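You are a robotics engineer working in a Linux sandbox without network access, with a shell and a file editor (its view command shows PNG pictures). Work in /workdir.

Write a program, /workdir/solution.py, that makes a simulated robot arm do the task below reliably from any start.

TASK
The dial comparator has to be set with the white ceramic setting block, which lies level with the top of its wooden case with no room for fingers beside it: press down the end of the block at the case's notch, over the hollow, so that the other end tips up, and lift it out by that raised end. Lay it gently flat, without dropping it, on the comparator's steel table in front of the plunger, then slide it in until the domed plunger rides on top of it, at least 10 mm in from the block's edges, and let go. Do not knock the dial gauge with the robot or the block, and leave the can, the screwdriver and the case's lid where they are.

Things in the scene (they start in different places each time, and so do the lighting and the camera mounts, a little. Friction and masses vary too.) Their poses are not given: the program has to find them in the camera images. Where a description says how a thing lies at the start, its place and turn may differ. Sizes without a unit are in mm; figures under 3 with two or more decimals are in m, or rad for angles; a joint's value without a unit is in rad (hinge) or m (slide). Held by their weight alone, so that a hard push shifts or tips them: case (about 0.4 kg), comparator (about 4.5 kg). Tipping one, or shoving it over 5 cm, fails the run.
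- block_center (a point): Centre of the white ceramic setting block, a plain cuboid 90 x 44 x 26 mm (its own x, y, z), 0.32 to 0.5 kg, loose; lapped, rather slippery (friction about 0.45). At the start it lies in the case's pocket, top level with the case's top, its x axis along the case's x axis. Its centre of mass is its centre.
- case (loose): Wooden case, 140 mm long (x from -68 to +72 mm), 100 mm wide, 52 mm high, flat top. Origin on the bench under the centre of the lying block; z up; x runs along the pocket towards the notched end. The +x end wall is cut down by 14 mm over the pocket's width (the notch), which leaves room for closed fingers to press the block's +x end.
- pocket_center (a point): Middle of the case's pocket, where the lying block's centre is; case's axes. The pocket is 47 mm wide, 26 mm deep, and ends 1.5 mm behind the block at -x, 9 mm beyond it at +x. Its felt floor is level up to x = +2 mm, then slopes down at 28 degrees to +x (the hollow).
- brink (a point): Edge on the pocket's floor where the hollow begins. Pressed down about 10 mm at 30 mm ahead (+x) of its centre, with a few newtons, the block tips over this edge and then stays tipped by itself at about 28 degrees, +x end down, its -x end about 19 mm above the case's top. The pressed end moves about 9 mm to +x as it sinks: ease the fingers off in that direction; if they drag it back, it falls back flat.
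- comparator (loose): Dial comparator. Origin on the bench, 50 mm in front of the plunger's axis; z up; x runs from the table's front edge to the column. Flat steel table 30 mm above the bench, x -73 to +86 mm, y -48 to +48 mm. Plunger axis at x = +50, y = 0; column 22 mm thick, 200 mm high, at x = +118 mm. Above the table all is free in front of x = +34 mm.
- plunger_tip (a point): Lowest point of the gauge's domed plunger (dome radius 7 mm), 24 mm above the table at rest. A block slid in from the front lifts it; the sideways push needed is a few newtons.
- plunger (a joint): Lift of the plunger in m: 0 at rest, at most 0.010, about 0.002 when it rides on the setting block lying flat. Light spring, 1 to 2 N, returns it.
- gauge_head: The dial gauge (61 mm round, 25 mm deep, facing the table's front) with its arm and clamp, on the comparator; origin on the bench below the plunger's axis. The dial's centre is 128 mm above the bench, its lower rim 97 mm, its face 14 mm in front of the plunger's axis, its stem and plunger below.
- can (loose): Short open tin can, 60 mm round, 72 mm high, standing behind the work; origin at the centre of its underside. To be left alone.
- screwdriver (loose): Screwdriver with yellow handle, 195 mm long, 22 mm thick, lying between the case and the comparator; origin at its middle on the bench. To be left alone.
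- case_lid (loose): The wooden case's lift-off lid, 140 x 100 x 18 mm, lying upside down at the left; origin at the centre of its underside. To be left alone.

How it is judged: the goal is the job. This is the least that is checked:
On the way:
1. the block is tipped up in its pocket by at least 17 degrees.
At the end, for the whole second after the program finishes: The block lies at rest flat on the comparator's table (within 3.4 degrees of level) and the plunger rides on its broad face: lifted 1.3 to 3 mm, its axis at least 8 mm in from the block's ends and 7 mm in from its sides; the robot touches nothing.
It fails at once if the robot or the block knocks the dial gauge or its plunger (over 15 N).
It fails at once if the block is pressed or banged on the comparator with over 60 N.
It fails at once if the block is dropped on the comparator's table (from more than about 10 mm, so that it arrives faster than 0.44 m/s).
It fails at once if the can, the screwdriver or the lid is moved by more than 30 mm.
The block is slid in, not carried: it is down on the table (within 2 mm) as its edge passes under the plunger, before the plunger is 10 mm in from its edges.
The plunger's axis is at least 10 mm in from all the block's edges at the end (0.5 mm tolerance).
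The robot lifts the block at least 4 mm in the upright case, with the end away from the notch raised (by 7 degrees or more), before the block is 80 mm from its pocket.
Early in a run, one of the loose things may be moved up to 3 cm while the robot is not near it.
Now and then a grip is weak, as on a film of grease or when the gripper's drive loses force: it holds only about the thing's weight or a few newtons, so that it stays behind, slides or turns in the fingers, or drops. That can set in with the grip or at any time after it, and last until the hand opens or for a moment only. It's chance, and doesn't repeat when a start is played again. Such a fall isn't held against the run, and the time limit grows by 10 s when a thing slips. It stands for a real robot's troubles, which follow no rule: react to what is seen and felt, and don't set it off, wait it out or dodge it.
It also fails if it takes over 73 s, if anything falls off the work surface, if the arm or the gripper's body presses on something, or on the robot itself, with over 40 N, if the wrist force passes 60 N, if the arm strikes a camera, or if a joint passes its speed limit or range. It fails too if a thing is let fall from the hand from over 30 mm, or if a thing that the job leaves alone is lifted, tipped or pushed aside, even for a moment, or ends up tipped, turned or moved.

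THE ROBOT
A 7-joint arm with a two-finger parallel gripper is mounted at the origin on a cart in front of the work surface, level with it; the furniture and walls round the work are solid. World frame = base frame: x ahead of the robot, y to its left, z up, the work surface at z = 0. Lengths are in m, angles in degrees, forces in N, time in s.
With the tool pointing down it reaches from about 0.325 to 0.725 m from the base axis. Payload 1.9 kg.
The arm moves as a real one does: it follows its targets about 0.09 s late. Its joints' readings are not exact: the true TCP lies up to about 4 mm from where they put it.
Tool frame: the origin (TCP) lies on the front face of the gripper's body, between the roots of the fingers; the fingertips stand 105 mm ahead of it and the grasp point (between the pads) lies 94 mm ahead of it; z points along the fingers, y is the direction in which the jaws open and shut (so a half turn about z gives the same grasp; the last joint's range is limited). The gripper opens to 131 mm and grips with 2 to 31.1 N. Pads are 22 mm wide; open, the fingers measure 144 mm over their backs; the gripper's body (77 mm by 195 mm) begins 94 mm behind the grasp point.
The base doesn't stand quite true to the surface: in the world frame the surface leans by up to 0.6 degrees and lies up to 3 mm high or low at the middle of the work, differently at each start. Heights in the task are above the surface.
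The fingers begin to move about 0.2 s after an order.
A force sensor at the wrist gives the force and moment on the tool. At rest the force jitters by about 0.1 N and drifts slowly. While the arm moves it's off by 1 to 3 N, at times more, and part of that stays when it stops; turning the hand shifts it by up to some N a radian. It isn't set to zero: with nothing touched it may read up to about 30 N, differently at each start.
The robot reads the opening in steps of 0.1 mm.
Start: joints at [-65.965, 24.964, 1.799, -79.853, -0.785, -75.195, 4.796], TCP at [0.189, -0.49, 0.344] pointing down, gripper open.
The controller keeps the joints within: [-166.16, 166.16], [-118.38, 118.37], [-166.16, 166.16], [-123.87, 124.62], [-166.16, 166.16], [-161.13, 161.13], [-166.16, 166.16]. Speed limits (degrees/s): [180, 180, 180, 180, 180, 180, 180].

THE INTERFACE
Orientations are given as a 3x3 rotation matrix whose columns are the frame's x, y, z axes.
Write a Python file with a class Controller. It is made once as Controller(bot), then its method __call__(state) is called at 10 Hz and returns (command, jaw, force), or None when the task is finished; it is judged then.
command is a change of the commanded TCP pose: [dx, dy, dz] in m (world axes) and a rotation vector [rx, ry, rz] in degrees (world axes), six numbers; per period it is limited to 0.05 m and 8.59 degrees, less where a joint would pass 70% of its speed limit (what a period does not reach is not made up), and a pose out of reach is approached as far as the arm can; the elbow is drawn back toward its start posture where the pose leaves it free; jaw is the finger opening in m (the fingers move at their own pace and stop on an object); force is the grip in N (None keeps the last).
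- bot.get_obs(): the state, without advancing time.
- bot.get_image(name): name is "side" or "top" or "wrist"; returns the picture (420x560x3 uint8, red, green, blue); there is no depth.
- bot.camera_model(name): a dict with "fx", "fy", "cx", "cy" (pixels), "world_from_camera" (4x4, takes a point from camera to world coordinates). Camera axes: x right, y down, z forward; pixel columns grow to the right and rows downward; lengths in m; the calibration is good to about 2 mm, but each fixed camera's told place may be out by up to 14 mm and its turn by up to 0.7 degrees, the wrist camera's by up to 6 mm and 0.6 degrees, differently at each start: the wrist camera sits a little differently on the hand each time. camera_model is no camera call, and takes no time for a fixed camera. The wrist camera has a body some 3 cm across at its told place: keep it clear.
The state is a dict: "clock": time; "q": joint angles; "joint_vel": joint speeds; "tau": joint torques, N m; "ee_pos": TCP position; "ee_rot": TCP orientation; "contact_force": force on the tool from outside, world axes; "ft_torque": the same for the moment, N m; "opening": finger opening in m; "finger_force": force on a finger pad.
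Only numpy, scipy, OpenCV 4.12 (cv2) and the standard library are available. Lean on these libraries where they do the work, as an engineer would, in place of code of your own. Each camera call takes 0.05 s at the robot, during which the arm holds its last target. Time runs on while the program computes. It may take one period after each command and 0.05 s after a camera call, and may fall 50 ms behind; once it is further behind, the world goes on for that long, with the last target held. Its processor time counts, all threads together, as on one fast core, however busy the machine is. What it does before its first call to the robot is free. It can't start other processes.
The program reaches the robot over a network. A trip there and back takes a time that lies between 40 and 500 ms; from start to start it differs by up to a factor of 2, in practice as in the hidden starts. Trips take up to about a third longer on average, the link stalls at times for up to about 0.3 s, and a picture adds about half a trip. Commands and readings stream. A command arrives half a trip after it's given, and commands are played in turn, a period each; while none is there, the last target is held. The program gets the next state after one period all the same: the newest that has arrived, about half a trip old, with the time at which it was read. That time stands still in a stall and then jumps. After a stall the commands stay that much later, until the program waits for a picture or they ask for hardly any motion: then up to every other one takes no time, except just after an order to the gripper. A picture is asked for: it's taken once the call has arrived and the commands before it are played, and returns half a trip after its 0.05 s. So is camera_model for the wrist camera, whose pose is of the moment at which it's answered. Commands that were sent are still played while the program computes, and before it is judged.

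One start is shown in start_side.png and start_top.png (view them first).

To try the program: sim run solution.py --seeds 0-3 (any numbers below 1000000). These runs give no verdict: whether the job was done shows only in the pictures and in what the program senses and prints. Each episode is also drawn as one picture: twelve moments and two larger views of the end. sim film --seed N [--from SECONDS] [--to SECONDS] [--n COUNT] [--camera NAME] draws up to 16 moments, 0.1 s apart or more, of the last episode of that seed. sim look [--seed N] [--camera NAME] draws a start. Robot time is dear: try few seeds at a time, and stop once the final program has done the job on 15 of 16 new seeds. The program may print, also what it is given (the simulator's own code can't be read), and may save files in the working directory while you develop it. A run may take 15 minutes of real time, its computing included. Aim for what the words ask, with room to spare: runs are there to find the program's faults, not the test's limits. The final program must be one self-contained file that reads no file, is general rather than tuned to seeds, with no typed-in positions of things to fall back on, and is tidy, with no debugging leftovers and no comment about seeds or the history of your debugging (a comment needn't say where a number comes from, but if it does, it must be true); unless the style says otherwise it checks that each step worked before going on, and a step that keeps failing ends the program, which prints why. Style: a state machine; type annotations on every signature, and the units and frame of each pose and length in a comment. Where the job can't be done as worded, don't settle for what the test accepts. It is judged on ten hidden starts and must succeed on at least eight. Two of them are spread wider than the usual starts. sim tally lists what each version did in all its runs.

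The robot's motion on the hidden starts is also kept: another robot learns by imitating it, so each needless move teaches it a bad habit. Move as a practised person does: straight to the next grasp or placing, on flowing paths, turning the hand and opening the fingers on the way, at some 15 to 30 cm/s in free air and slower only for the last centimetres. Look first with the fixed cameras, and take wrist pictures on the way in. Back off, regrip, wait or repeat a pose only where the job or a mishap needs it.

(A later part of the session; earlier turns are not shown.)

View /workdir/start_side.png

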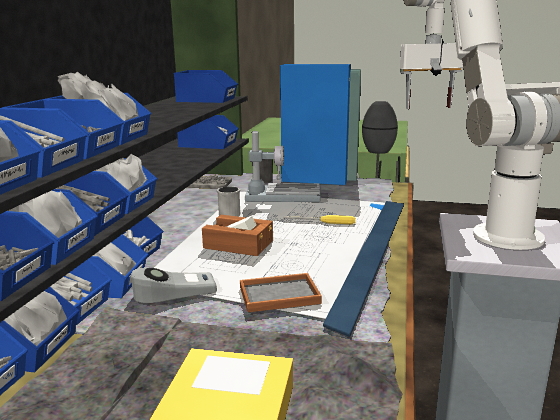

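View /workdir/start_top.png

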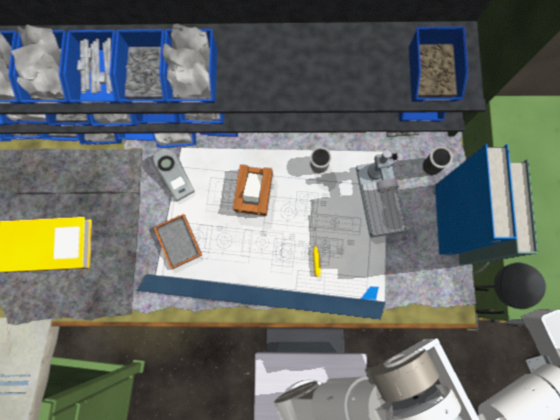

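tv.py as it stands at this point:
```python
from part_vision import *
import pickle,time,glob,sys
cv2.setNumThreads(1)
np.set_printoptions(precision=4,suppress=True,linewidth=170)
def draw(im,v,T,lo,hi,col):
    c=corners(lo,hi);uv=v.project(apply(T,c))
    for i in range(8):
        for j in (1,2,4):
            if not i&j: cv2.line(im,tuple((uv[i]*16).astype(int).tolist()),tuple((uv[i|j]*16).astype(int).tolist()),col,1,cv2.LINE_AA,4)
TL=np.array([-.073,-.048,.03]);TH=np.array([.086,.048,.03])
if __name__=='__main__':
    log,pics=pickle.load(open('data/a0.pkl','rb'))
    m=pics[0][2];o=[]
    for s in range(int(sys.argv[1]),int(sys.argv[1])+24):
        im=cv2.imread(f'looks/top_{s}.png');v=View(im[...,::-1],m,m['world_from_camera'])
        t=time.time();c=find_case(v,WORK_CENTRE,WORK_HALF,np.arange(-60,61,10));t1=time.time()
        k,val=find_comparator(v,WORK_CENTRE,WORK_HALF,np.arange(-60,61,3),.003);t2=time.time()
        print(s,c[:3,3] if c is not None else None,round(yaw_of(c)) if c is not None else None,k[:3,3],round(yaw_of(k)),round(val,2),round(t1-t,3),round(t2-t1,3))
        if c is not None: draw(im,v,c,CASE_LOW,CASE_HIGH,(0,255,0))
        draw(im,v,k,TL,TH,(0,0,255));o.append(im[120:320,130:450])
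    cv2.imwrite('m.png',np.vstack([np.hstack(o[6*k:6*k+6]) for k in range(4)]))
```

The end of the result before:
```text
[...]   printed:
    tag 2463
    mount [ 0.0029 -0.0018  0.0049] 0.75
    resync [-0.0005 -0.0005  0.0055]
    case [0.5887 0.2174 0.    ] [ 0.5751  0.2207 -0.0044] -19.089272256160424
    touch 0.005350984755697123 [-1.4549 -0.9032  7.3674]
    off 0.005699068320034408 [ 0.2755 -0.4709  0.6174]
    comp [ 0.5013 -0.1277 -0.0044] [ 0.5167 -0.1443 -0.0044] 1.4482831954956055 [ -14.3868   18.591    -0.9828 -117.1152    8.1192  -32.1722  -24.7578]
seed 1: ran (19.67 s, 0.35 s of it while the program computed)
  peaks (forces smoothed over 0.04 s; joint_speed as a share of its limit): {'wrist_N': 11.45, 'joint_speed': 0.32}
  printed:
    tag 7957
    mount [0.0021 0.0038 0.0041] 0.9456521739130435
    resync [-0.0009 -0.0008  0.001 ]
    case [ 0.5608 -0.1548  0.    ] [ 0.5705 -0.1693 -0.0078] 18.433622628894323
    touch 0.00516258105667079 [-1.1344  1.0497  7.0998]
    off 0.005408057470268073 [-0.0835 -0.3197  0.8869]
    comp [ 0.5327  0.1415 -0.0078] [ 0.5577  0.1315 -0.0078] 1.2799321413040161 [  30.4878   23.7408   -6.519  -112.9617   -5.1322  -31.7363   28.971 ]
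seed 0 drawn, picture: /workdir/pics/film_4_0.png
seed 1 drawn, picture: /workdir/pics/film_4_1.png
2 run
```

```bash
cd /workdir; cat > show.py <<'E'
import pickle,sys,numpy as np,cv2
np.set_printoptions(precision=2,suppress=True,linewidth=170)
log,pics=pickle.load(open(f'data/{sys.argv[1]}.pkl','rb'))
for l in log:
    if l['ph'] in sys.argv[2:]: print(f"{l['clock']:.2f}",l['ph'],l['target'][:3,3]*1e3,(l['hand']-l['target'])[:3,3]*1e3,l['contact_force']-log[0]['contact_force'],l['ft_torque'],round(l['opening']*1e3,1),round(l['finger_force'],1))
E
python3 show.py 2463 touch close lift lay t2 slide open; python3 -c "
import pickle,numpy as np,cv2
o=[]
for t in ('2463','7957'):
    p=pickle.load(open(f'data/{t}.pkl','rb'))[1]; o+=[cv2.convertScaleAbs(p[i][1],alpha=1.3) for i in (3,4,5,6,7,8)]
cv2.imwrite('m.png',np.vstack([np.hstack(o[3*k:3*k+3]) for k in range(4)])[...,::-1])"
```

View /workdir/m.png

View /workdir/pics/film_4_1.png

```text
5.47 touch [553.41 228.23  55.24] [ 0.03 -0.25  0.49] [-1.87 -0.59  0.81] [ 0.19 -0.24 -0.06] 70.0 0.4
5.58 touch [553.41 228.23  54.64] [ 0.25 -0.02  1.12] [-1.41 -0.49  0.47] [ 0.19 -0.33 -0.08] 70.0 0.3
5.67 touch [553.41 228.23  54.04] [ 0.29 -0.04  1.53] [-1.56 -0.74  2.09] [ 0.22 -0.21 -0.05] 70.0 1.1
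5.78 touch [553.41 228.23  53.44] [ 0.31 -0.05  1.96] [-2.19 -1.12  4.3 ] [ 0.23 -0.04 -0.03] 70.0 2.2
5.88 touch [553.41 228.23  53.44] [ 0.31 -0.05  1.85] [-2.76 -1.35  6.68] [ 0.23  0.16 -0.02] 70.0 3.4
5.97 touch [553.41 228.23  53.44] [ 0.31 -0.08  1.77] [-3.11 -1.42  8.07] [ 0.23  0.28 -0.  ] 70.0 4.1
6.08 touch [553.41 228.23  53.44] [ 0.31 -0.07  1.78] [-3.23 -1.46  8.18] [0.24 0.3  0.01] 70.0 4.1
6.17 touch [553.41 228.23  53.44] [ 0.3  -0.05  1.76] [-3.35 -1.44  8.17] [ 0.21  0.31 -0.  ] 70.0 4.1
6.28 touch [553.41 228.23  53.74] [ 0.32 -0.06  1.45] [-3.32 -1.49  8.18] [0.21 0.33 0.01] 70.0 4.1
6.38 touch [553.41 228.23  54.04] [ 0.32 -0.07  1.15] [-3.31 -1.49  8.07] [0.2  0.35 0.01] 70.0 4.2
6.47 touch [553.41 228.23  54.34] [ 0.31 -0.06  0.86] [-3.47 -1.44  7.7 ] [0.19 0.34 0.  ] 70.0 3.9
6.58 touch [553.41 228.23  54.64] [ 0.33 -0.08  0.58] [-3.27 -1.52  6.82] [0.18 0.27 0.  ] 70.0 3.5
6.67 touch [553.41 228.23  54.94] [ 0.33 -0.09  0.32] [-2.99 -1.49  6.14] [0.17 0.21 0.  ] 70.0 3.2
6.77 touch [553.41 228.23  55.24] [ 0.33 -0.08  0.05] [-2.84 -1.41  5.45] [0.17 0.14 0.  ] 70.0 2.8
6.88 touch [553.41 228.23  55.54] [ 0.3  -0.1  -0.23] [-2.66 -1.35  4.71] [ 0.16  0.07 -0.01] 70.0 2.4
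6.97 touch [553.41 228.23  55.84] [ 0.32 -0.09 -0.49] [-2.57 -1.26  4.44] [ 0.15  0.05 -0.01] 70.0 2.3
7.08 touch [553.41 228.23  56.14] [ 0.31 -0.09 -0.79] [-2.5  -1.29  4.31] [ 0.15  0.03 -0.01] 70.0 2.2
7.17 touch [553.41 228.23  56.44] [ 0.31 -0.08 -1.06] [-2.37 -1.22  4.08] [ 0.14 -0.01 -0.01] 70.0 2.1
7.28 touch [553.41 228.23  56.74] [ 0.29 -0.08 -1.35] [-2.13 -1.25  3.21] [ 0.13 -0.08 -0.02] 70.0 1.7
7.38 touch [553.41 228.23  57.04] [ 0.28 -0.07 -1.6 ] [-1.73 -1.19  2.43] [ 0.11 -0.17 -0.03] 70.0 1.3
7.47 close [553.41 228.23  57.04] [ 0.24 -0.02 -1.5 ] [-1.59 -1.06  1.43] [ 0.1  -0.25 -0.05] 70.0 0.8
7.57 close [553.41 228.23  57.04] [ 0.27  0.11 -1.38] [-1.12 -0.68  0.34] [ 0.15 -0.37 -0.08] 70.0 0.3
7.67 close [553.41 228.23  57.04] [ 0.18  1.17 -1.2 ] [-1.12  0.12 -0.22] [ 0.28 -0.44 -0.12] 70.0 0.0
7.77 close [553.41 228.23  57.04] [ 0.    1.   -1.07] [-0.99  0.19 -0.16] [ 0.27 -0.44 -0.11] 65.3 0.0
7.88 close [553.41 228.23  57.04] [-0.37 -0.43 -0.72] [-2.12 -1.28  1.99] [-0.13 -0.12 -0.03] 45.0 1.0
7.97 close [553.41 228.23  57.04] [-0.52 -0.63 -0.66] [-1.99 -0.81  0.49] [ 0.08 -0.19 -0.06] 43.7 31.0
8.07 close [553.41 228.23  57.04] [-0.5  -0.62 -0.66] [-2.   -0.83  0.33] [ 0.05 -0.17 -0.06] 43.7 31.0
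8.18 lift [553.4  228.23  59.74] [-0.51 -0.58 -3.38] [-2.29 -1.15  0.51] [-0.03 -0.11 -0.05] 43.7 31.0
8.39 lift [553.4  228.21  68.46] [ -0.45  -0.55 -12.07] [-2.92 -1.72  0.52] [-0.11  0.02 -0.06] 43.7 31.0
8.49 lift [553.27 227.9   83.95] [ -0.06  -0.01 -27.22] [-1.53 -1.2  -3.94] [-0.07 -0.37 -0.05] 43.7 31.0
8.59 lift [552.38 225.82 105.53] [ -0.38   2.57 -43.  ] [-1.54 -0.94 -6.15] [ 0.08 -0.43 -0.06] 43.7 31.0
8.69 lift [548.98 217.82 127.47] [  3.79  10.62 -49.36] [-1.4  -1.18 -4.99] [ 0.07 -0.45 -0.09] 43.7 31.0
8.79 lift [541.94 201.12 142.41] [ 11.17  27.04 -43.31] [ 0.77  0.43 -4.05] [ 0.29 -0.53 -0.11] 43.7 31.0
8.89 lift [532.9  179.45 149.72] [ 17.17  44.55 -28.37] [-1.64 -0.35 -3.61] [ 0.36 -0.41 -0.12] 43.7 31.0
8.99 lift [523.5  156.71 152.57] [ 22.16  53.38 -13.28] [-1.31 -0.52 -1.06] [ 0.38 -0.44 -0.13] 43.7 31.0
9.09 lift [514.15 133.82 153.09] [23.13 53.83 -4.31] [-2.14 -1.59 -2.45] [ 0.23 -0.41 -0.1 ] 43.7 31.0
9.19 lift [504.9  110.95 152.23] [23.08 54.39  1.2 ] [-0.39 -1.09 -3.9 ] [ 0.29 -0.38 -0.08] 43.7 31.0
9.29 lift [495.78  88.1  150.46] [22.73 54.39  4.4 ] [-0.58 -0.2  -4.51] [ 0.28 -0.34 -0.08] 43.7 31.0
9.39 lift [486.78  65.27 148.03] [22.42 54.44  6.58] [-2.27 -0.72 -2.84] [ 0.29 -0.26 -0.06] 43.7 31.0
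9.45 lift [477.92  42.46 145.07] [25.87 64.09  8.86] [-0.85  0.23 -2.61] [ 0.3  -0.22 -0.04] 43.7 31.0
9.59 lift [469.23  19.65 141.66] [21.61 54.48  9.91] [ 0.3  -1.39 -3.11] [ 0.22 -0.06 -0.03] 43.7 31.0
9.69 lift [460.73  -3.17 137.84] [23.62 58.61 11.11] [ 0.55  0.49 -4.2 ] [ 0.44 -0.19 -0.  ] 43.7 31.0
9.79 lift [452.46 -26.02 133.61] [22.59 58.37 12.49] [-1.79  0.39 -3.7 ] [0.29 0.03 0.01] 43.7 31.0
9.89 lift [444.5  -48.92 128.9 ] [22.18 57.64 13.84] [-2.42  0.06 -4.67] [0.3  0.1  0.02] 43.7 31.0
9.99 lift [436.99 -71.9  123.61] [21.44 57.94 15.2 ] [-2.31  2.18 -5.39] [0.31 0.18 0.04] 43.7 31.0
10.08 lift [430.31 -94.66 117.53] [20.74 59.49 17.33] [-0.65  0.54 -4.12] [0.31 0.25 0.05] 43.7 31.0
10.19 lift [ 425.82 -114.15  111.04] [17.01 54.05 18.5 ] [-1.86  1.65 -3.82] [0.3  0.33 0.07] 43.7 31.0
10.29 lift [ 424.74 -127.17  104.77] [11.11 43.98 19.12] [-1.21 -0.92 -3.62] [0.3  0.38 0.09] 43.7 31.0
10.39 lift [ 426.73 -131.91  100.1 ] [ 3.42 27.26 17.71] [-1.32 -0.15 -4.67] [0.28 0.48 0.1 ] 43.7 31.0
10.49 lift [ 428.14 -132.31   98.47] [-0.57 10.77 13.45] [-0.82 -1.58 -4.12] [0.23 0.5  0.1 ] 43.7 31.0
10.59 lift [ 428.14 -132.31   98.47] [-0.49  1.83  7.82] [-1.57 -0.82 -4.04] [0.22 0.56 0.08] 43.7 31.0
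10.69 lay [ 429.25 -132.78   97.13] [-0.18  1.56  2.47] [-0.41 -0.94 -3.59] [0.25 0.49 0.09] 43.7 31.0
10.98 lay [ 433.32 -134.52   92.24] [-4.56  2.68  6.47] [-1.24 -0.19 -4.14] [0.3  0.52 0.1 ] 43.7 31.0
11.08 lay [ 440.55 -137.6    83.57] [-10.94   5.14  13.86] [-1.55 -0.46 -4.38] [0.3  0.52 0.1 ] 43.7 31.0
11.18 lay [ 449.07 -141.23   73.36] [-15.85   7.24  20.  ] [-2.19  0.06 -4.54] [0.28 0.51 0.1 ] 43.7 31.0
11.28 lay [ 456.29 -144.31   64.69] [-17.27   8.15  21.41] [-1.82  0.11 -3.24] [0.32 0.48 0.12] 43.7 31.0
11.38 lay [ 460.37 -146.05   59.8 ] [-13.93   5.89  16.03] [-1.31 -1.18 -4.18] [0.26 0.5  0.08] 43.7 31.0
11.48 lay [ 461.48 -146.52   58.47] [-7.13  3.28  6.79] [-0.94 -0.24 -5.66] [0.28 0.47 0.1 ] 43.7 31.0
11.58 lay [ 461.48 -146.52   58.47] [-2.67  1.26  0.73] [-1.39 -0.07 -4.83] [0.29 0.49 0.1 ] 43.7 31.0
11.68 lay [ 461.48 -146.52   58.47] [-0.51  0.47 -0.99] [-1.27 -0.75 -3.93] [0.29 0.49 0.09] 43.7 31.0
11.78 t2 [ 461.48 -146.52   57.87] [ 0.09 -0.2   0.05] [-0.95 -0.4  -4.04] [0.31 0.48 0.11] 43.7 31.0
11.99 t2 [ 461.48 -146.52   57.27] [ 0.27 -0.08  0.73] [-0.96 -0.21 -4.25] [0.29 0.48 0.11] 43.7 31.0
12.10 t2 [ 461.48 -146.52   56.67] [ 0.29 -0.08  1.16] [-1.11 -0.28 -4.38] [0.31 0.49 0.09] 43.7 31.0
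12.19 t2 [ 461.48 -146.52   56.07] [ 0.27 -0.03  1.09] [-1.15 -0.41 -4.31] [0.3  0.5  0.11] 43.7 31.0
12.29 t2 [ 461.48 -146.52   55.47] [0.29 0.03 0.97] [-1.18 -0.14 -4.38] [0.3  0.49 0.11] 43.7 31.0
12.39 t2 [ 461.48 -146.52   54.87] [0.26 0.03 0.92] [-1.4  -0.   -4.34] [0.31 0.5  0.11] 43.7 31.0
12.50 t2 [ 461.48 -146.52   54.27] [0.31 0.01 0.86] [-1.17  0.04 -4.2 ] [0.3  0.49 0.1 ] 43.7 31.0
12.60 t2 [ 461.48 -146.52   53.67] [0.33 0.01 0.86] [-0.99  0.05 -4.08] [0.31 0.51 0.1 ] 43.7 31.0
12.70 t2 [ 461.48 -146.52   53.07] [ 0.41 -0.04  0.9 ] [-1.17 -0.4  -4.23] [0.3  0.5  0.11] 43.7 31.0
12.80 t2 [ 461.48 -146.52   52.47] [ 0.46 -0.05  0.92] [-1.22 -0.01 -4.14] [0.31 0.49 0.1 ] 43.7 31.0
12.90 t2 [ 461.48 -146.52   51.87] [ 0.53 -0.05  0.94] [-1.12 -0.12 -4.22] [0.3  0.49 0.11] 43.7 31.0
13.00 t2 [ 461.48 -146.52   51.27] [ 0.58 -0.07  0.96] [-0.98 -0.48 -4.1 ] [0.31 0.48 0.1 ] 43.7 31.0
13.10 t2 [ 461.48 -146.52   50.67] [ 0.39 -0.02  0.87] [-0.97 -0.01 -4.26] [0.3  0.49 0.11] 43.7 31.0
13.20 t2 [ 461.48 -146.52   50.07] [ 0.29 -0.01  0.82] [-1.13 -0.19 -3.96] [0.31 0.49 0.1 ] 43.7 31.0
13.30 t2 [ 461.48 -146.52   49.47] [0.27 0.01 0.81] [-0.93 -0.4  -4.39] [0.3  0.48 0.1 ] 43.7 31.0
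13.39 t2 [ 461.48 -146.52   48.87] [0.22 0.04 0.84] [-1.03 -0.33 -4.15] [0.3  0.5  0.11] 43.7 31.0
13.50 t2 [ 461.48 -146.52   48.27] [0.23 0.02 0.79] [-1.4  -0.15 -4.2 ] [0.3  0.5  0.11] 43.7 31.0
13.60 t2 [ 461.48 -146.52   47.67] [0.2  0.03 0.78] [-1.33 -0.2  -4.33] [0.3  0.49 0.11] 43.7 31.0
13.69 t2 [ 461.48 -146.52   47.07] [0.17 0.02 0.81] [-1.2  -0.14 -4.12] [0.3  0.49 0.1 ] 43.7 31.0
13.79 t2 [ 461.48 -146.52   46.47] [ 0.31 -0.05  0.96] [-1.62 -0.49 -3.22] [0.34 0.45 0.11] 43.7 31.0
13.90 t2 [ 461.48 -146.52   45.87] [ 0.51 -0.12  1.12] [-1.89 -0.22 -2.31] [0.37 0.39 0.13] 43.7 31.0
14.00 t2 [ 461.48 -146.52   45.27] [ 0.64 -0.21  1.25] [-2.16  0.14 -1.18] [0.39 0.35 0.13] 43.7 31.0
14.09 t2 [ 461.48 -146.52   44.67] [ 0.72 -0.27  1.41] [-2.56  0.14 -0.36] [0.41 0.29 0.16] 43.7 31.0
14.20 t2 [ 461.48 -146.52   44.07] [ 0.84 -0.32  1.47] [-2.69  0.19  0.71] [0.44 0.21 0.17] 43.7 31.0
14.30 t2 [ 461.48 -146.52   43.47] [ 0.8  -0.45  1.41] [-2.61 -0.01  0.85] [0.39 0.2  0.13] 43.7 31.0
14.40 t2 [ 461.48 -146.52   42.87] [ 0.66 -0.56  1.26] [-2.55 -0.71  0.95] [0.36 0.16 0.09] 43.7 31.0
14.49 t2 [ 461.48 -146.52   42.27] [ 0.47 -0.61  1.19] [-2.69 -0.62  1.22] [0.3  0.17 0.07] 43.7 31.0
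14.60 t2 [ 461.48 -146.52   42.27] [ 0.5  -0.7   1.03] [-4.22 -0.16  6.25] [0.54 0.25 0.14] 43.7 31.0
14.70 t2 [ 461.48 -146.52   42.27] [ 0.5 -0.7  1. ] [-5.5   0.1   9.83] [0.69 0.35 0.18] 43.7 31.0
14.80 t2 [ 461.48 -146.52   42.27] [ 0.51 -0.69  1.  ] [-5.61  0.13  9.95] [0.7  0.36 0.18] 43.7 31.0
14.90 t2 [ 461.48 -146.52   42.47] [ 0.53 -0.7   0.82] [-5.55  0.07  9.92] [0.69 0.34 0.17] 43.7 31.0
15.00 t2 [ 461.48 -146.52   42.67] [ 0.55 -0.67  0.63] [-5.38  0.06  9.83] [0.68 0.3  0.17] 43.7 31.0
15.10 t2 [ 461.48 -146.52   42.87] [ 0.52 -0.69  0.41] [-5.01  0.11  9.38] [0.66 0.29 0.17] 43.7 31.0
15.20 t2 [ 461.48 -146.52   43.07] [ 0.52 -0.69  0.23] [-4.86 -0.14  8.8 ] [0.62 0.25 0.17] 43.7 31.0
15.29 t2 [ 461.48 -146.52   43.27] [ 0.53 -0.66  0.03] [-4.56 -0.08  8.13] [0.58 0.22 0.15] 43.7 31.0
15.40 t2 [ 461.48 -146.52   43.47] [ 0.52 -0.68 -0.16] [-4.11 -0.36  7.03] [0.53 0.19 0.14] 43.7 31.0
15.50 t2 [ 461.48 -146.52   43.67] [ 0.54 -0.69 -0.33] [-3.68 -0.59  6.03] [0.48 0.16 0.13] 43.7 31.0
15.60 t2 [ 461.48 -146.52   43.87] [ 0.55 -0.67 -0.54] [-3.38 -0.81  5.16] [0.41 0.13 0.12] 43.7 31.0
15.70 t2 [ 461.48 -146.52   44.07] [ 0.51 -0.67 -0.73] [-3.05 -0.81  4.21] [0.36 0.11 0.1 ] 43.7 31.0
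15.80 t2 [ 461.48 -146.52   44.27] [ 0.51 -0.66 -0.92] [-2.43 -1.19  2.84] [0.23 0.05 0.06] 43.7 31.0
15.90 slide [ 462.76 -146.49   44.27] [-0.77 -0.51 -0.87] [-1.76 -1.51  1.54] [ 0.14 -0.02  0.  ] 43.7 31.0
16.11 slide [ 465.54 -146.42   44.27] [-3.56 -0.47 -0.86] [-1.05 -1.82  0.48] [ 0.04 -0.13 -0.08] 43.7 31.0
16.22 slide [ 468.53 -146.34   44.27] [-6.42 -0.18 -0.64] [-2.03 -1.81  0.17] [ 0.05  0.12 -0.07] 43.7 31.0
16.32 slide [ 471.52 -146.26   44.27] [-7.84  0.47 -0.85] [-3.13 -0.8   1.23] [0.27 0.25 0.06] 43.7 31.0
16.40 slide [ 474.51 -146.18   44.27] [-7.67  0.82 -0.78] [-3.51 -0.91  1.14] [0.34 0.22 0.1 ] 43.7 31.0
16.52 slide [ 477.49 -146.1    44.27] [-6.97  0.76 -0.84] [-2.87  0.32  1.19] [0.4  0.22 0.13] 43.7 31.0
16.62 slide [ 480.48 -146.02   44.27] [-8.47  0.62 -0.82] [-3.42 -0.1   0.8 ] [0.46 0.29 0.16] 43.7 31.0
16.72 slide [ 483.47 -145.95   44.27] [-8.26  0.2  -0.76] [-2.86  0.46  0.43] [0.39 0.23 0.13] 43.7 31.0
16.81 slide [ 486.46 -145.87   44.27] [-8.57  0.09 -0.81] [-3.09 -0.22  0.97] [0.37 0.36 0.11] 43.7 31.0
16.91 slide [ 489.45 -145.79   44.27] [-10.69  -0.12  -1.02] [-6.43 -0.1   4.09] [0.55 0.82 0.19] 43.7 31.0
17.01 slide [ 492.43 -145.71   44.27] [-8.56 -0.4  -0.89] [-2.79 -1.04  0.34] [0.37 0.41 0.12] 43.7 31.0
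17.12 slide [ 495.42 -145.63   44.27] [-8.64 -0.44 -0.96] [-3.92 -0.04  1.32] [0.41 0.51 0.13] 43.7 31.0
17.22 slide [ 498.41 -145.55   44.27] [-8.3  -0.45 -0.85] [-3.33 -0.55 -0.47] [0.37 0.47 0.11] 43.7 31.0
17.32 slide [ 501.4  -145.48   44.27] [-8.32 -0.37 -0.85] [-3.67 -0.45 -0.26] [0.35 0.49 0.11] 43.7 31.0
17.41 slide [ 504.18 -145.4    44.27] [-8.3  -0.25 -0.84] [-3.42 -0.57 -0.93] [0.34 0.48 0.09] 43.7 31.0
17.51 slide [ 505.46 -145.37   44.27] [-6.53 -0.12 -0.8 ] [-3.33 -0.41 -1.23] [0.34 0.48 0.1 ] 43.7 31.0
17.62 slide [ 505.46 -145.37   44.27] [-3.31  0.06 -0.81] [-3.05  0.08 -1.12] [0.35 0.48 0.11] 43.7 31.0
17.72 slide [ 505.46 -145.37   44.27] [-0.78  0.16 -0.8 ] [-3.61 -0.11 -1.07] [0.34 0.45 0.11] 43.7 31.0
17.82 open [ 505.46 -145.37   44.27] [ 0.07  0.22 -0.76] [-3.14 -0.34 -0.97] [0.36 0.46 0.12] 43.7 31.0
18.08 open [ 505.46 -145.37   44.27] [ 0.09  0.19 -0.76] [-3.15 -0.3  -1.05] [0.35 0.47 0.11] 43.7 31.0
18.18 open [ 505.46 -145.37   44.27] [ 0.08  0.19 -0.75] [-3.22 -0.41 -0.97] [0.33 0.49 0.1 ] 43.7 31.0
18.28 open [ 505.46 -145.37   44.27] [ 1.78  0.25 -0.17] [-0.23 -0.52 -0.36] [0.3  0.11 0.1 ] 49.6 0.0
18.38 open [ 505.46 -145.37   44.27] [ 1.89  0.49 -0.2 ] [-0.92 -0.19 -0.21] [0.3  0.16 0.1 ] 65.9 0.0
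18.48 open [ 504.75 -145.39   45.68] [ 2.62  0.05 -1.37] [-1.08 -0.52 -0.39] [0.29 0.16 0.1 ] 69.5 0.0
18.58 open [ 502.19 -145.46   50.81] [ 4.38  0.11 -6.88] [-1.28 -0.18 -0.32] [0.3  0.16 0.1 ] 70.0 0.0
18.68 open [ 497.34 -145.58   60.52] [  8.15   0.43 -15.79] [-1.16 -0.21 -0.74] [0.3  0.14 0.1 ] 70.0 0.0
18.78 open [ 490.47 -145.76   74.27] [ 12.69   1.21 -25.52] [-0.93 -0.01 -0.16] [0.31 0.14 0.1 ] 70.0 0.0
18.88 open [ 483.6  -145.94   88.01] [ 14.94   0.49 -30.43] [-0.72  0.54 -0.62] [0.29 0.14 0.1 ] 70.0 0.0
18.98 open [ 478.74 -146.07   97.72] [ 13.48  -0.09 -26.98] [-1.06 -0.66 -1.07] [0.3  0.17 0.1 ] 70.0 0.0
19.08 open [ 476.18 -146.14  102.85] [  9.69  -0.43 -17.77] [-2.18 -0.41 -1.55] [0.31 0.17 0.1 ] 70.0 0.0
19.18 open [ 475.47 -146.16  104.27] [ 5.36 -0.69 -8.02] [-2.19 -0.42  0.54] [0.3  0.18 0.11] 70.0 0.0
19.28 open [ 475.47 -146.16  104.27] [ 2.05 -0.43 -2.23] [-1.79 -0.19 -0.58] [0.31 0.17 0.1 ] 70.0 0.0
19.38 open [ 475.47 -146.16  104.27] [ 0.07  0.05 -0.76] [-1.35 -0.45 -0.71] [0.3  0.17 0.1 ] 70.0 0.0
```

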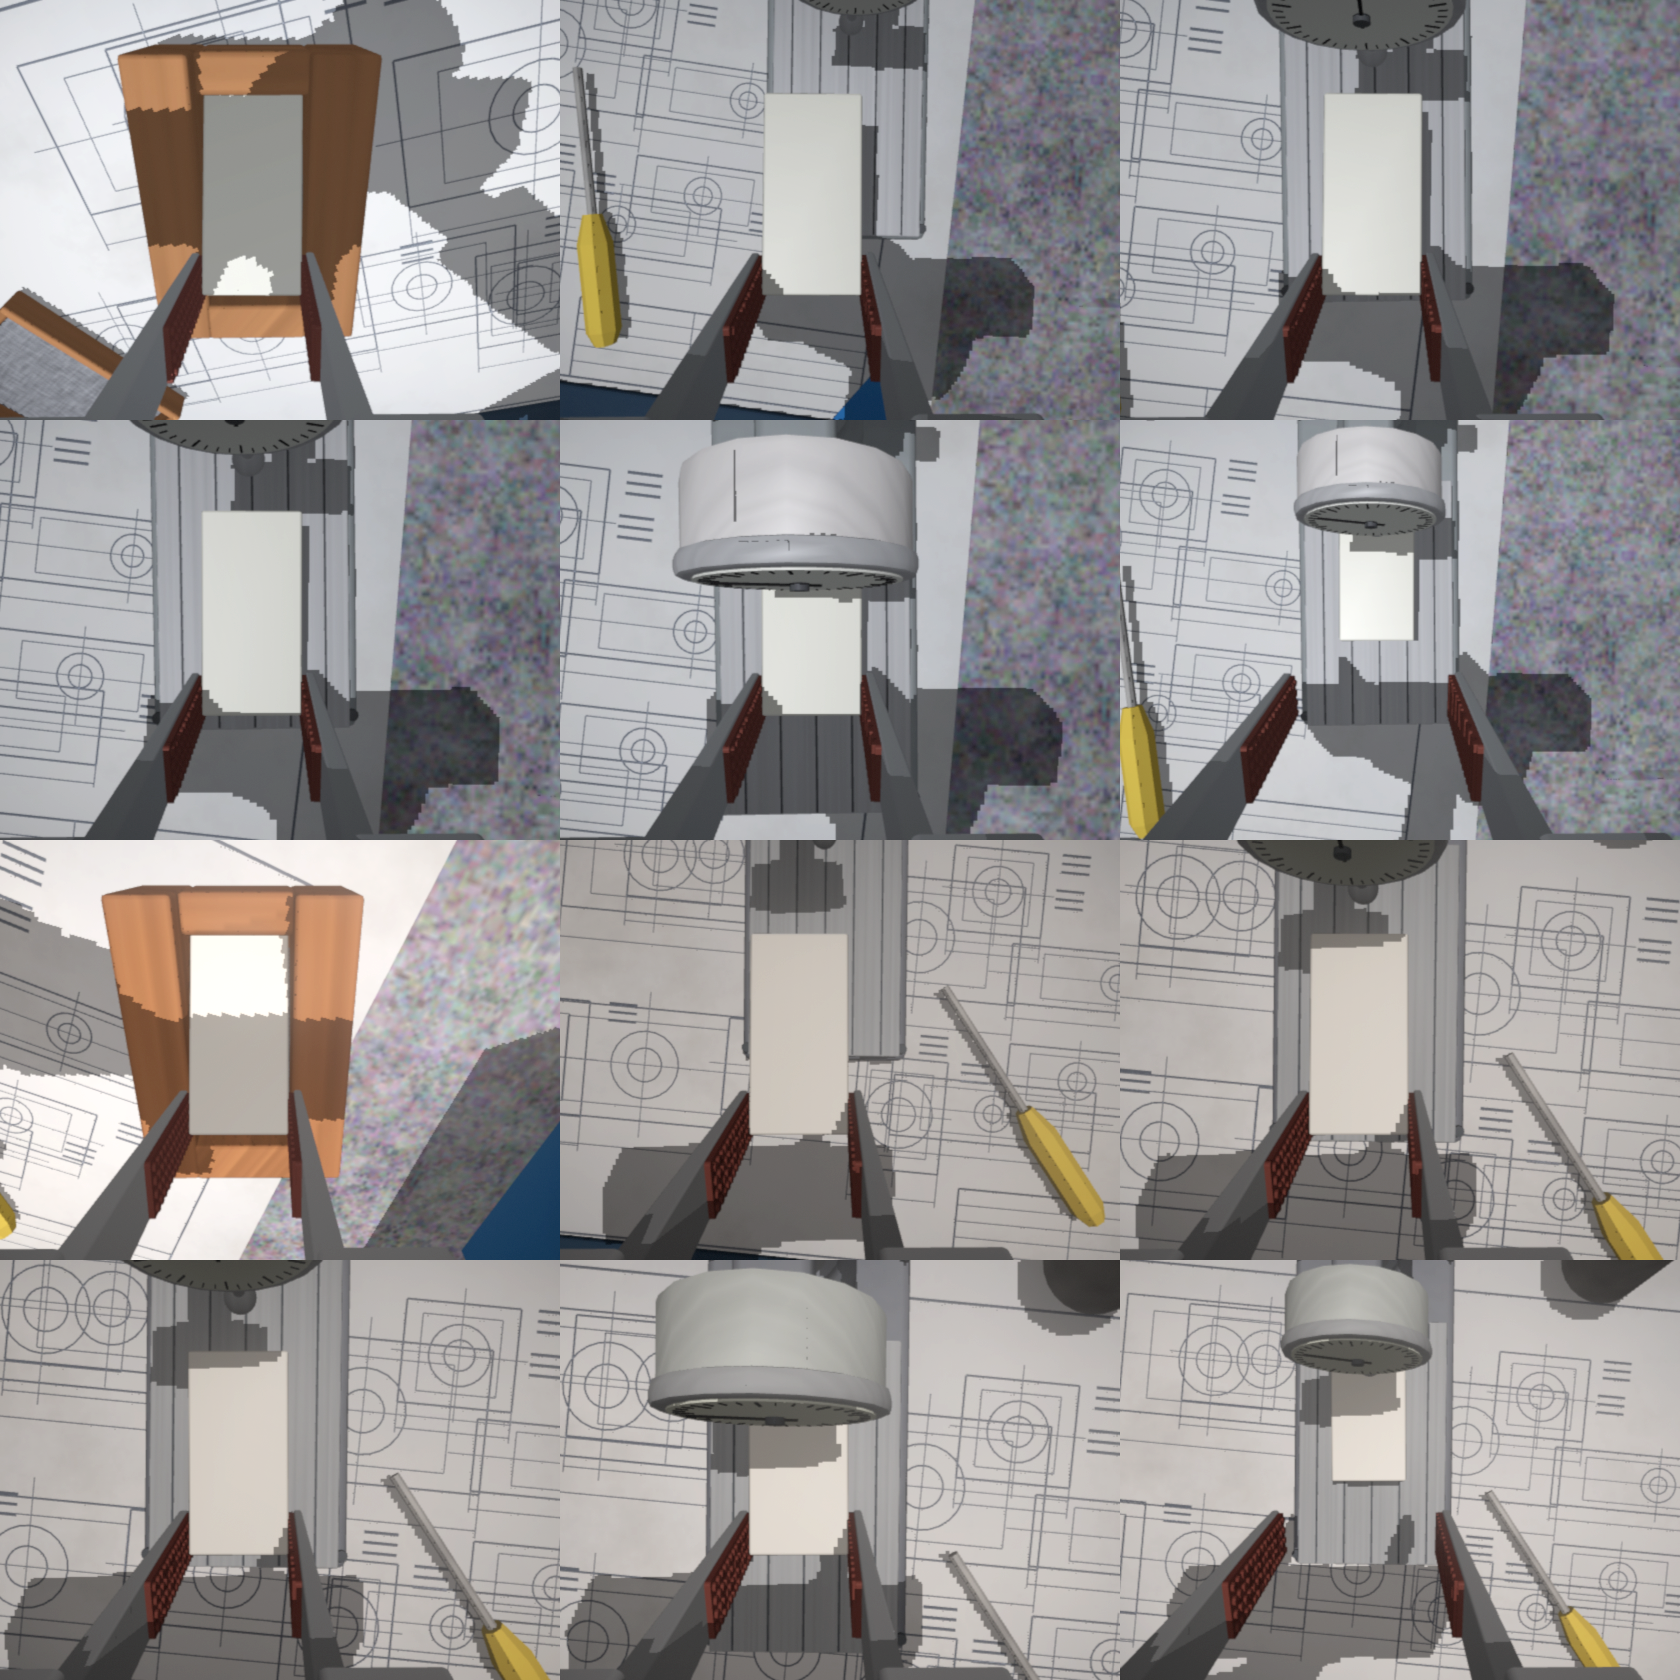

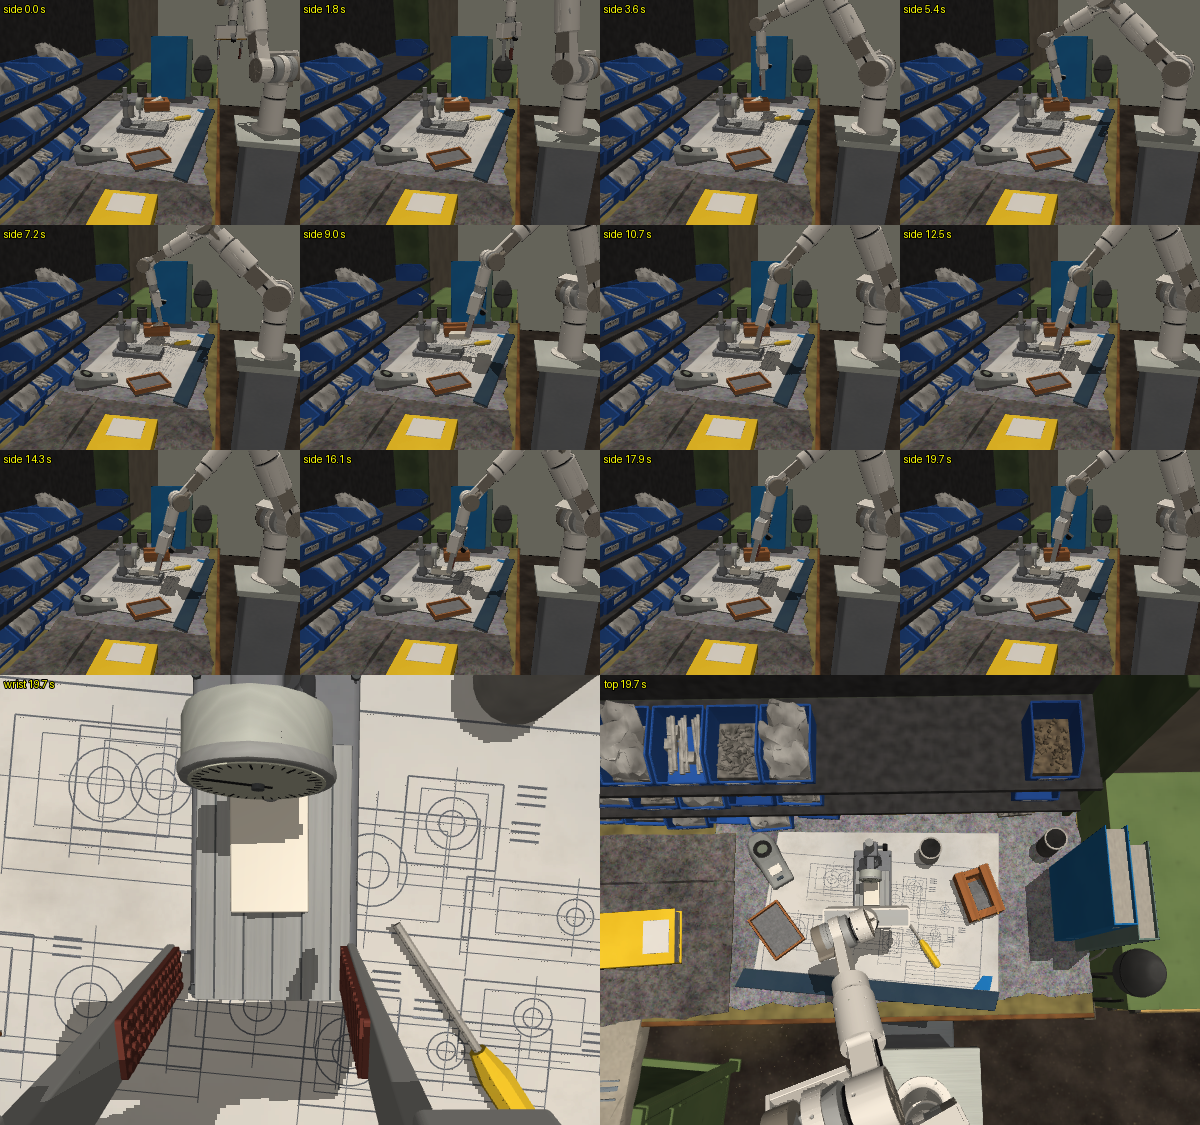

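```bash
cd /workdir; python3 -c "
import pickle,numpy as np,cv2
o=[]
for t in ('2463','7957'):
    p=pickle.load(open(f'data/{t}.pkl','rb'))[1]; a=p[0][1];b=p[-2][1];print(p[0][2],p[0][3]);o.append(cv2.resize(np.dstack([a[...,2],b[...,2],b[...,2]])[100:340,110:470],None,fx=2.5,fy=2.5))
cv2.imwrite('m.png',np.hstack(o))"
```

View /workdir/m.png

```text
[[450.49713292   0.         283.87457292]
 [  0.         450.49713292 208.6508079 ]
 [  0.           0.           1.        ]] [[-0.00311292 -0.98145208  0.19168234  0.33169163]
 [-0.99998806  0.00377736  0.00310106  0.07043509]
 [-0.0037676  -0.1916704  -0.98145212  1.35893252]
 [ 0.          0.          0.          1.        ]]
[[450.49713292   0.         283.87457292]
 [  0.         450.49713292 208.6508079 ]
 [  0.           0.           1.        ]] [[-1.87702350e-02 -9.86892125e-01  1.60286033e-01  3.32483974e-01]
 [-9.99823287e-01  1.86935184e-02 -1.98664825e-03  7.10648450e-02]
 [-1.03570240e-03 -1.60294998e-01 -9.87068610e-01  1.34717802e+00]
 [ 0.00000000e+00  0.00000000e+00  0.00000000e+00  1.00000000e+00]]
```

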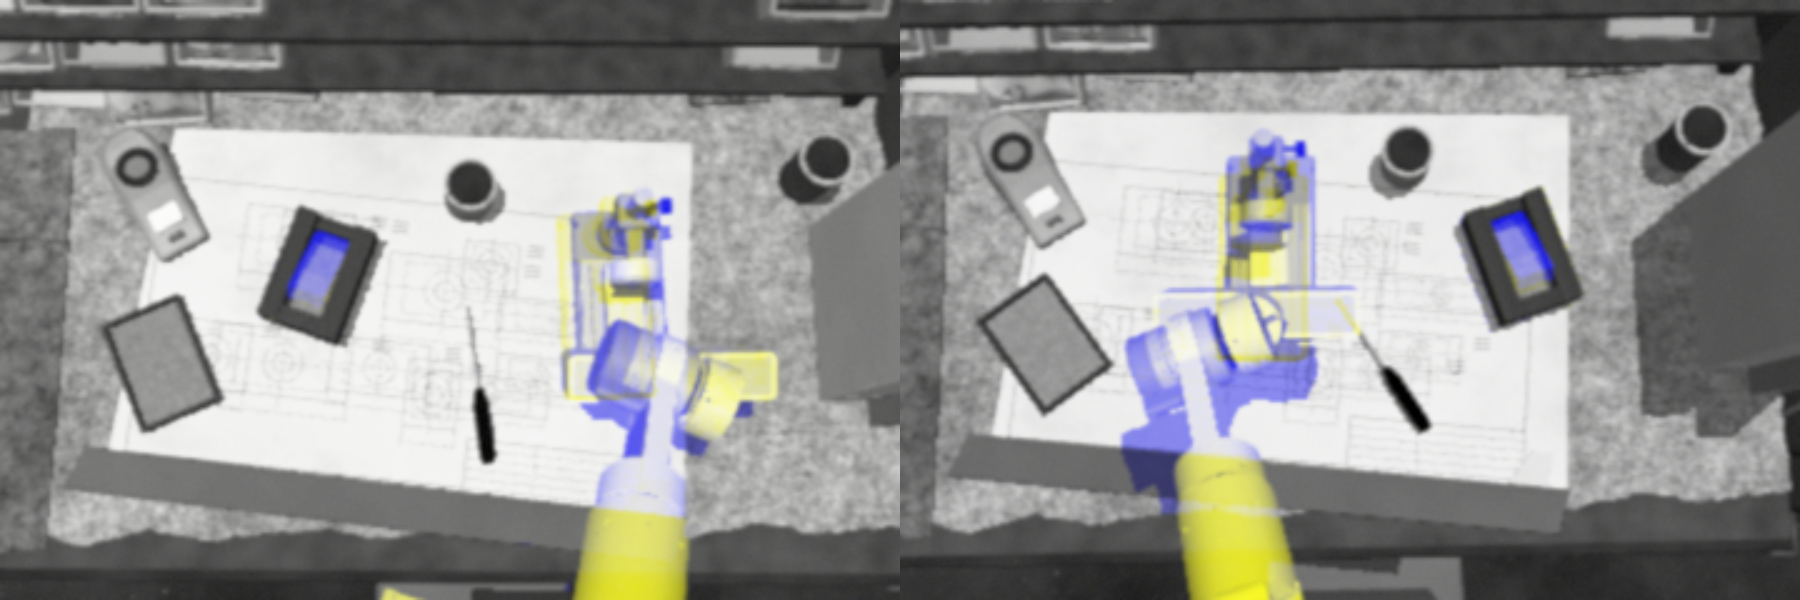

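```bash
cd /workdir; cat > t3.py <<'E'
from tv import *
def load(t,i):
    n,im,K,cam,hand,op,ph=pickle.load(open(f'data/{t}.pkl','rb'))[1][i]
    v=View(im,dict(fx=K[0,0],fy=K[1,1],cx=K[0,2],cy=K[1,2]),cam);v.hand=hand;v.op=op;return v
if __name__=='__main__':
  o=[]
  for t in ('2463','7957'):
    for i in (4,8,0):
        v=load(t,i);w=v.warmth;o.append(np.clip((w-np.median(w))*1500+100,0,255).astype(np.uint8))
  cv2.imwrite('m.png',np.vstack([np.hstack(o[:3]),np.hstack(o[3:])]))
E
python3 t3.py
```

View /workdir/m.png

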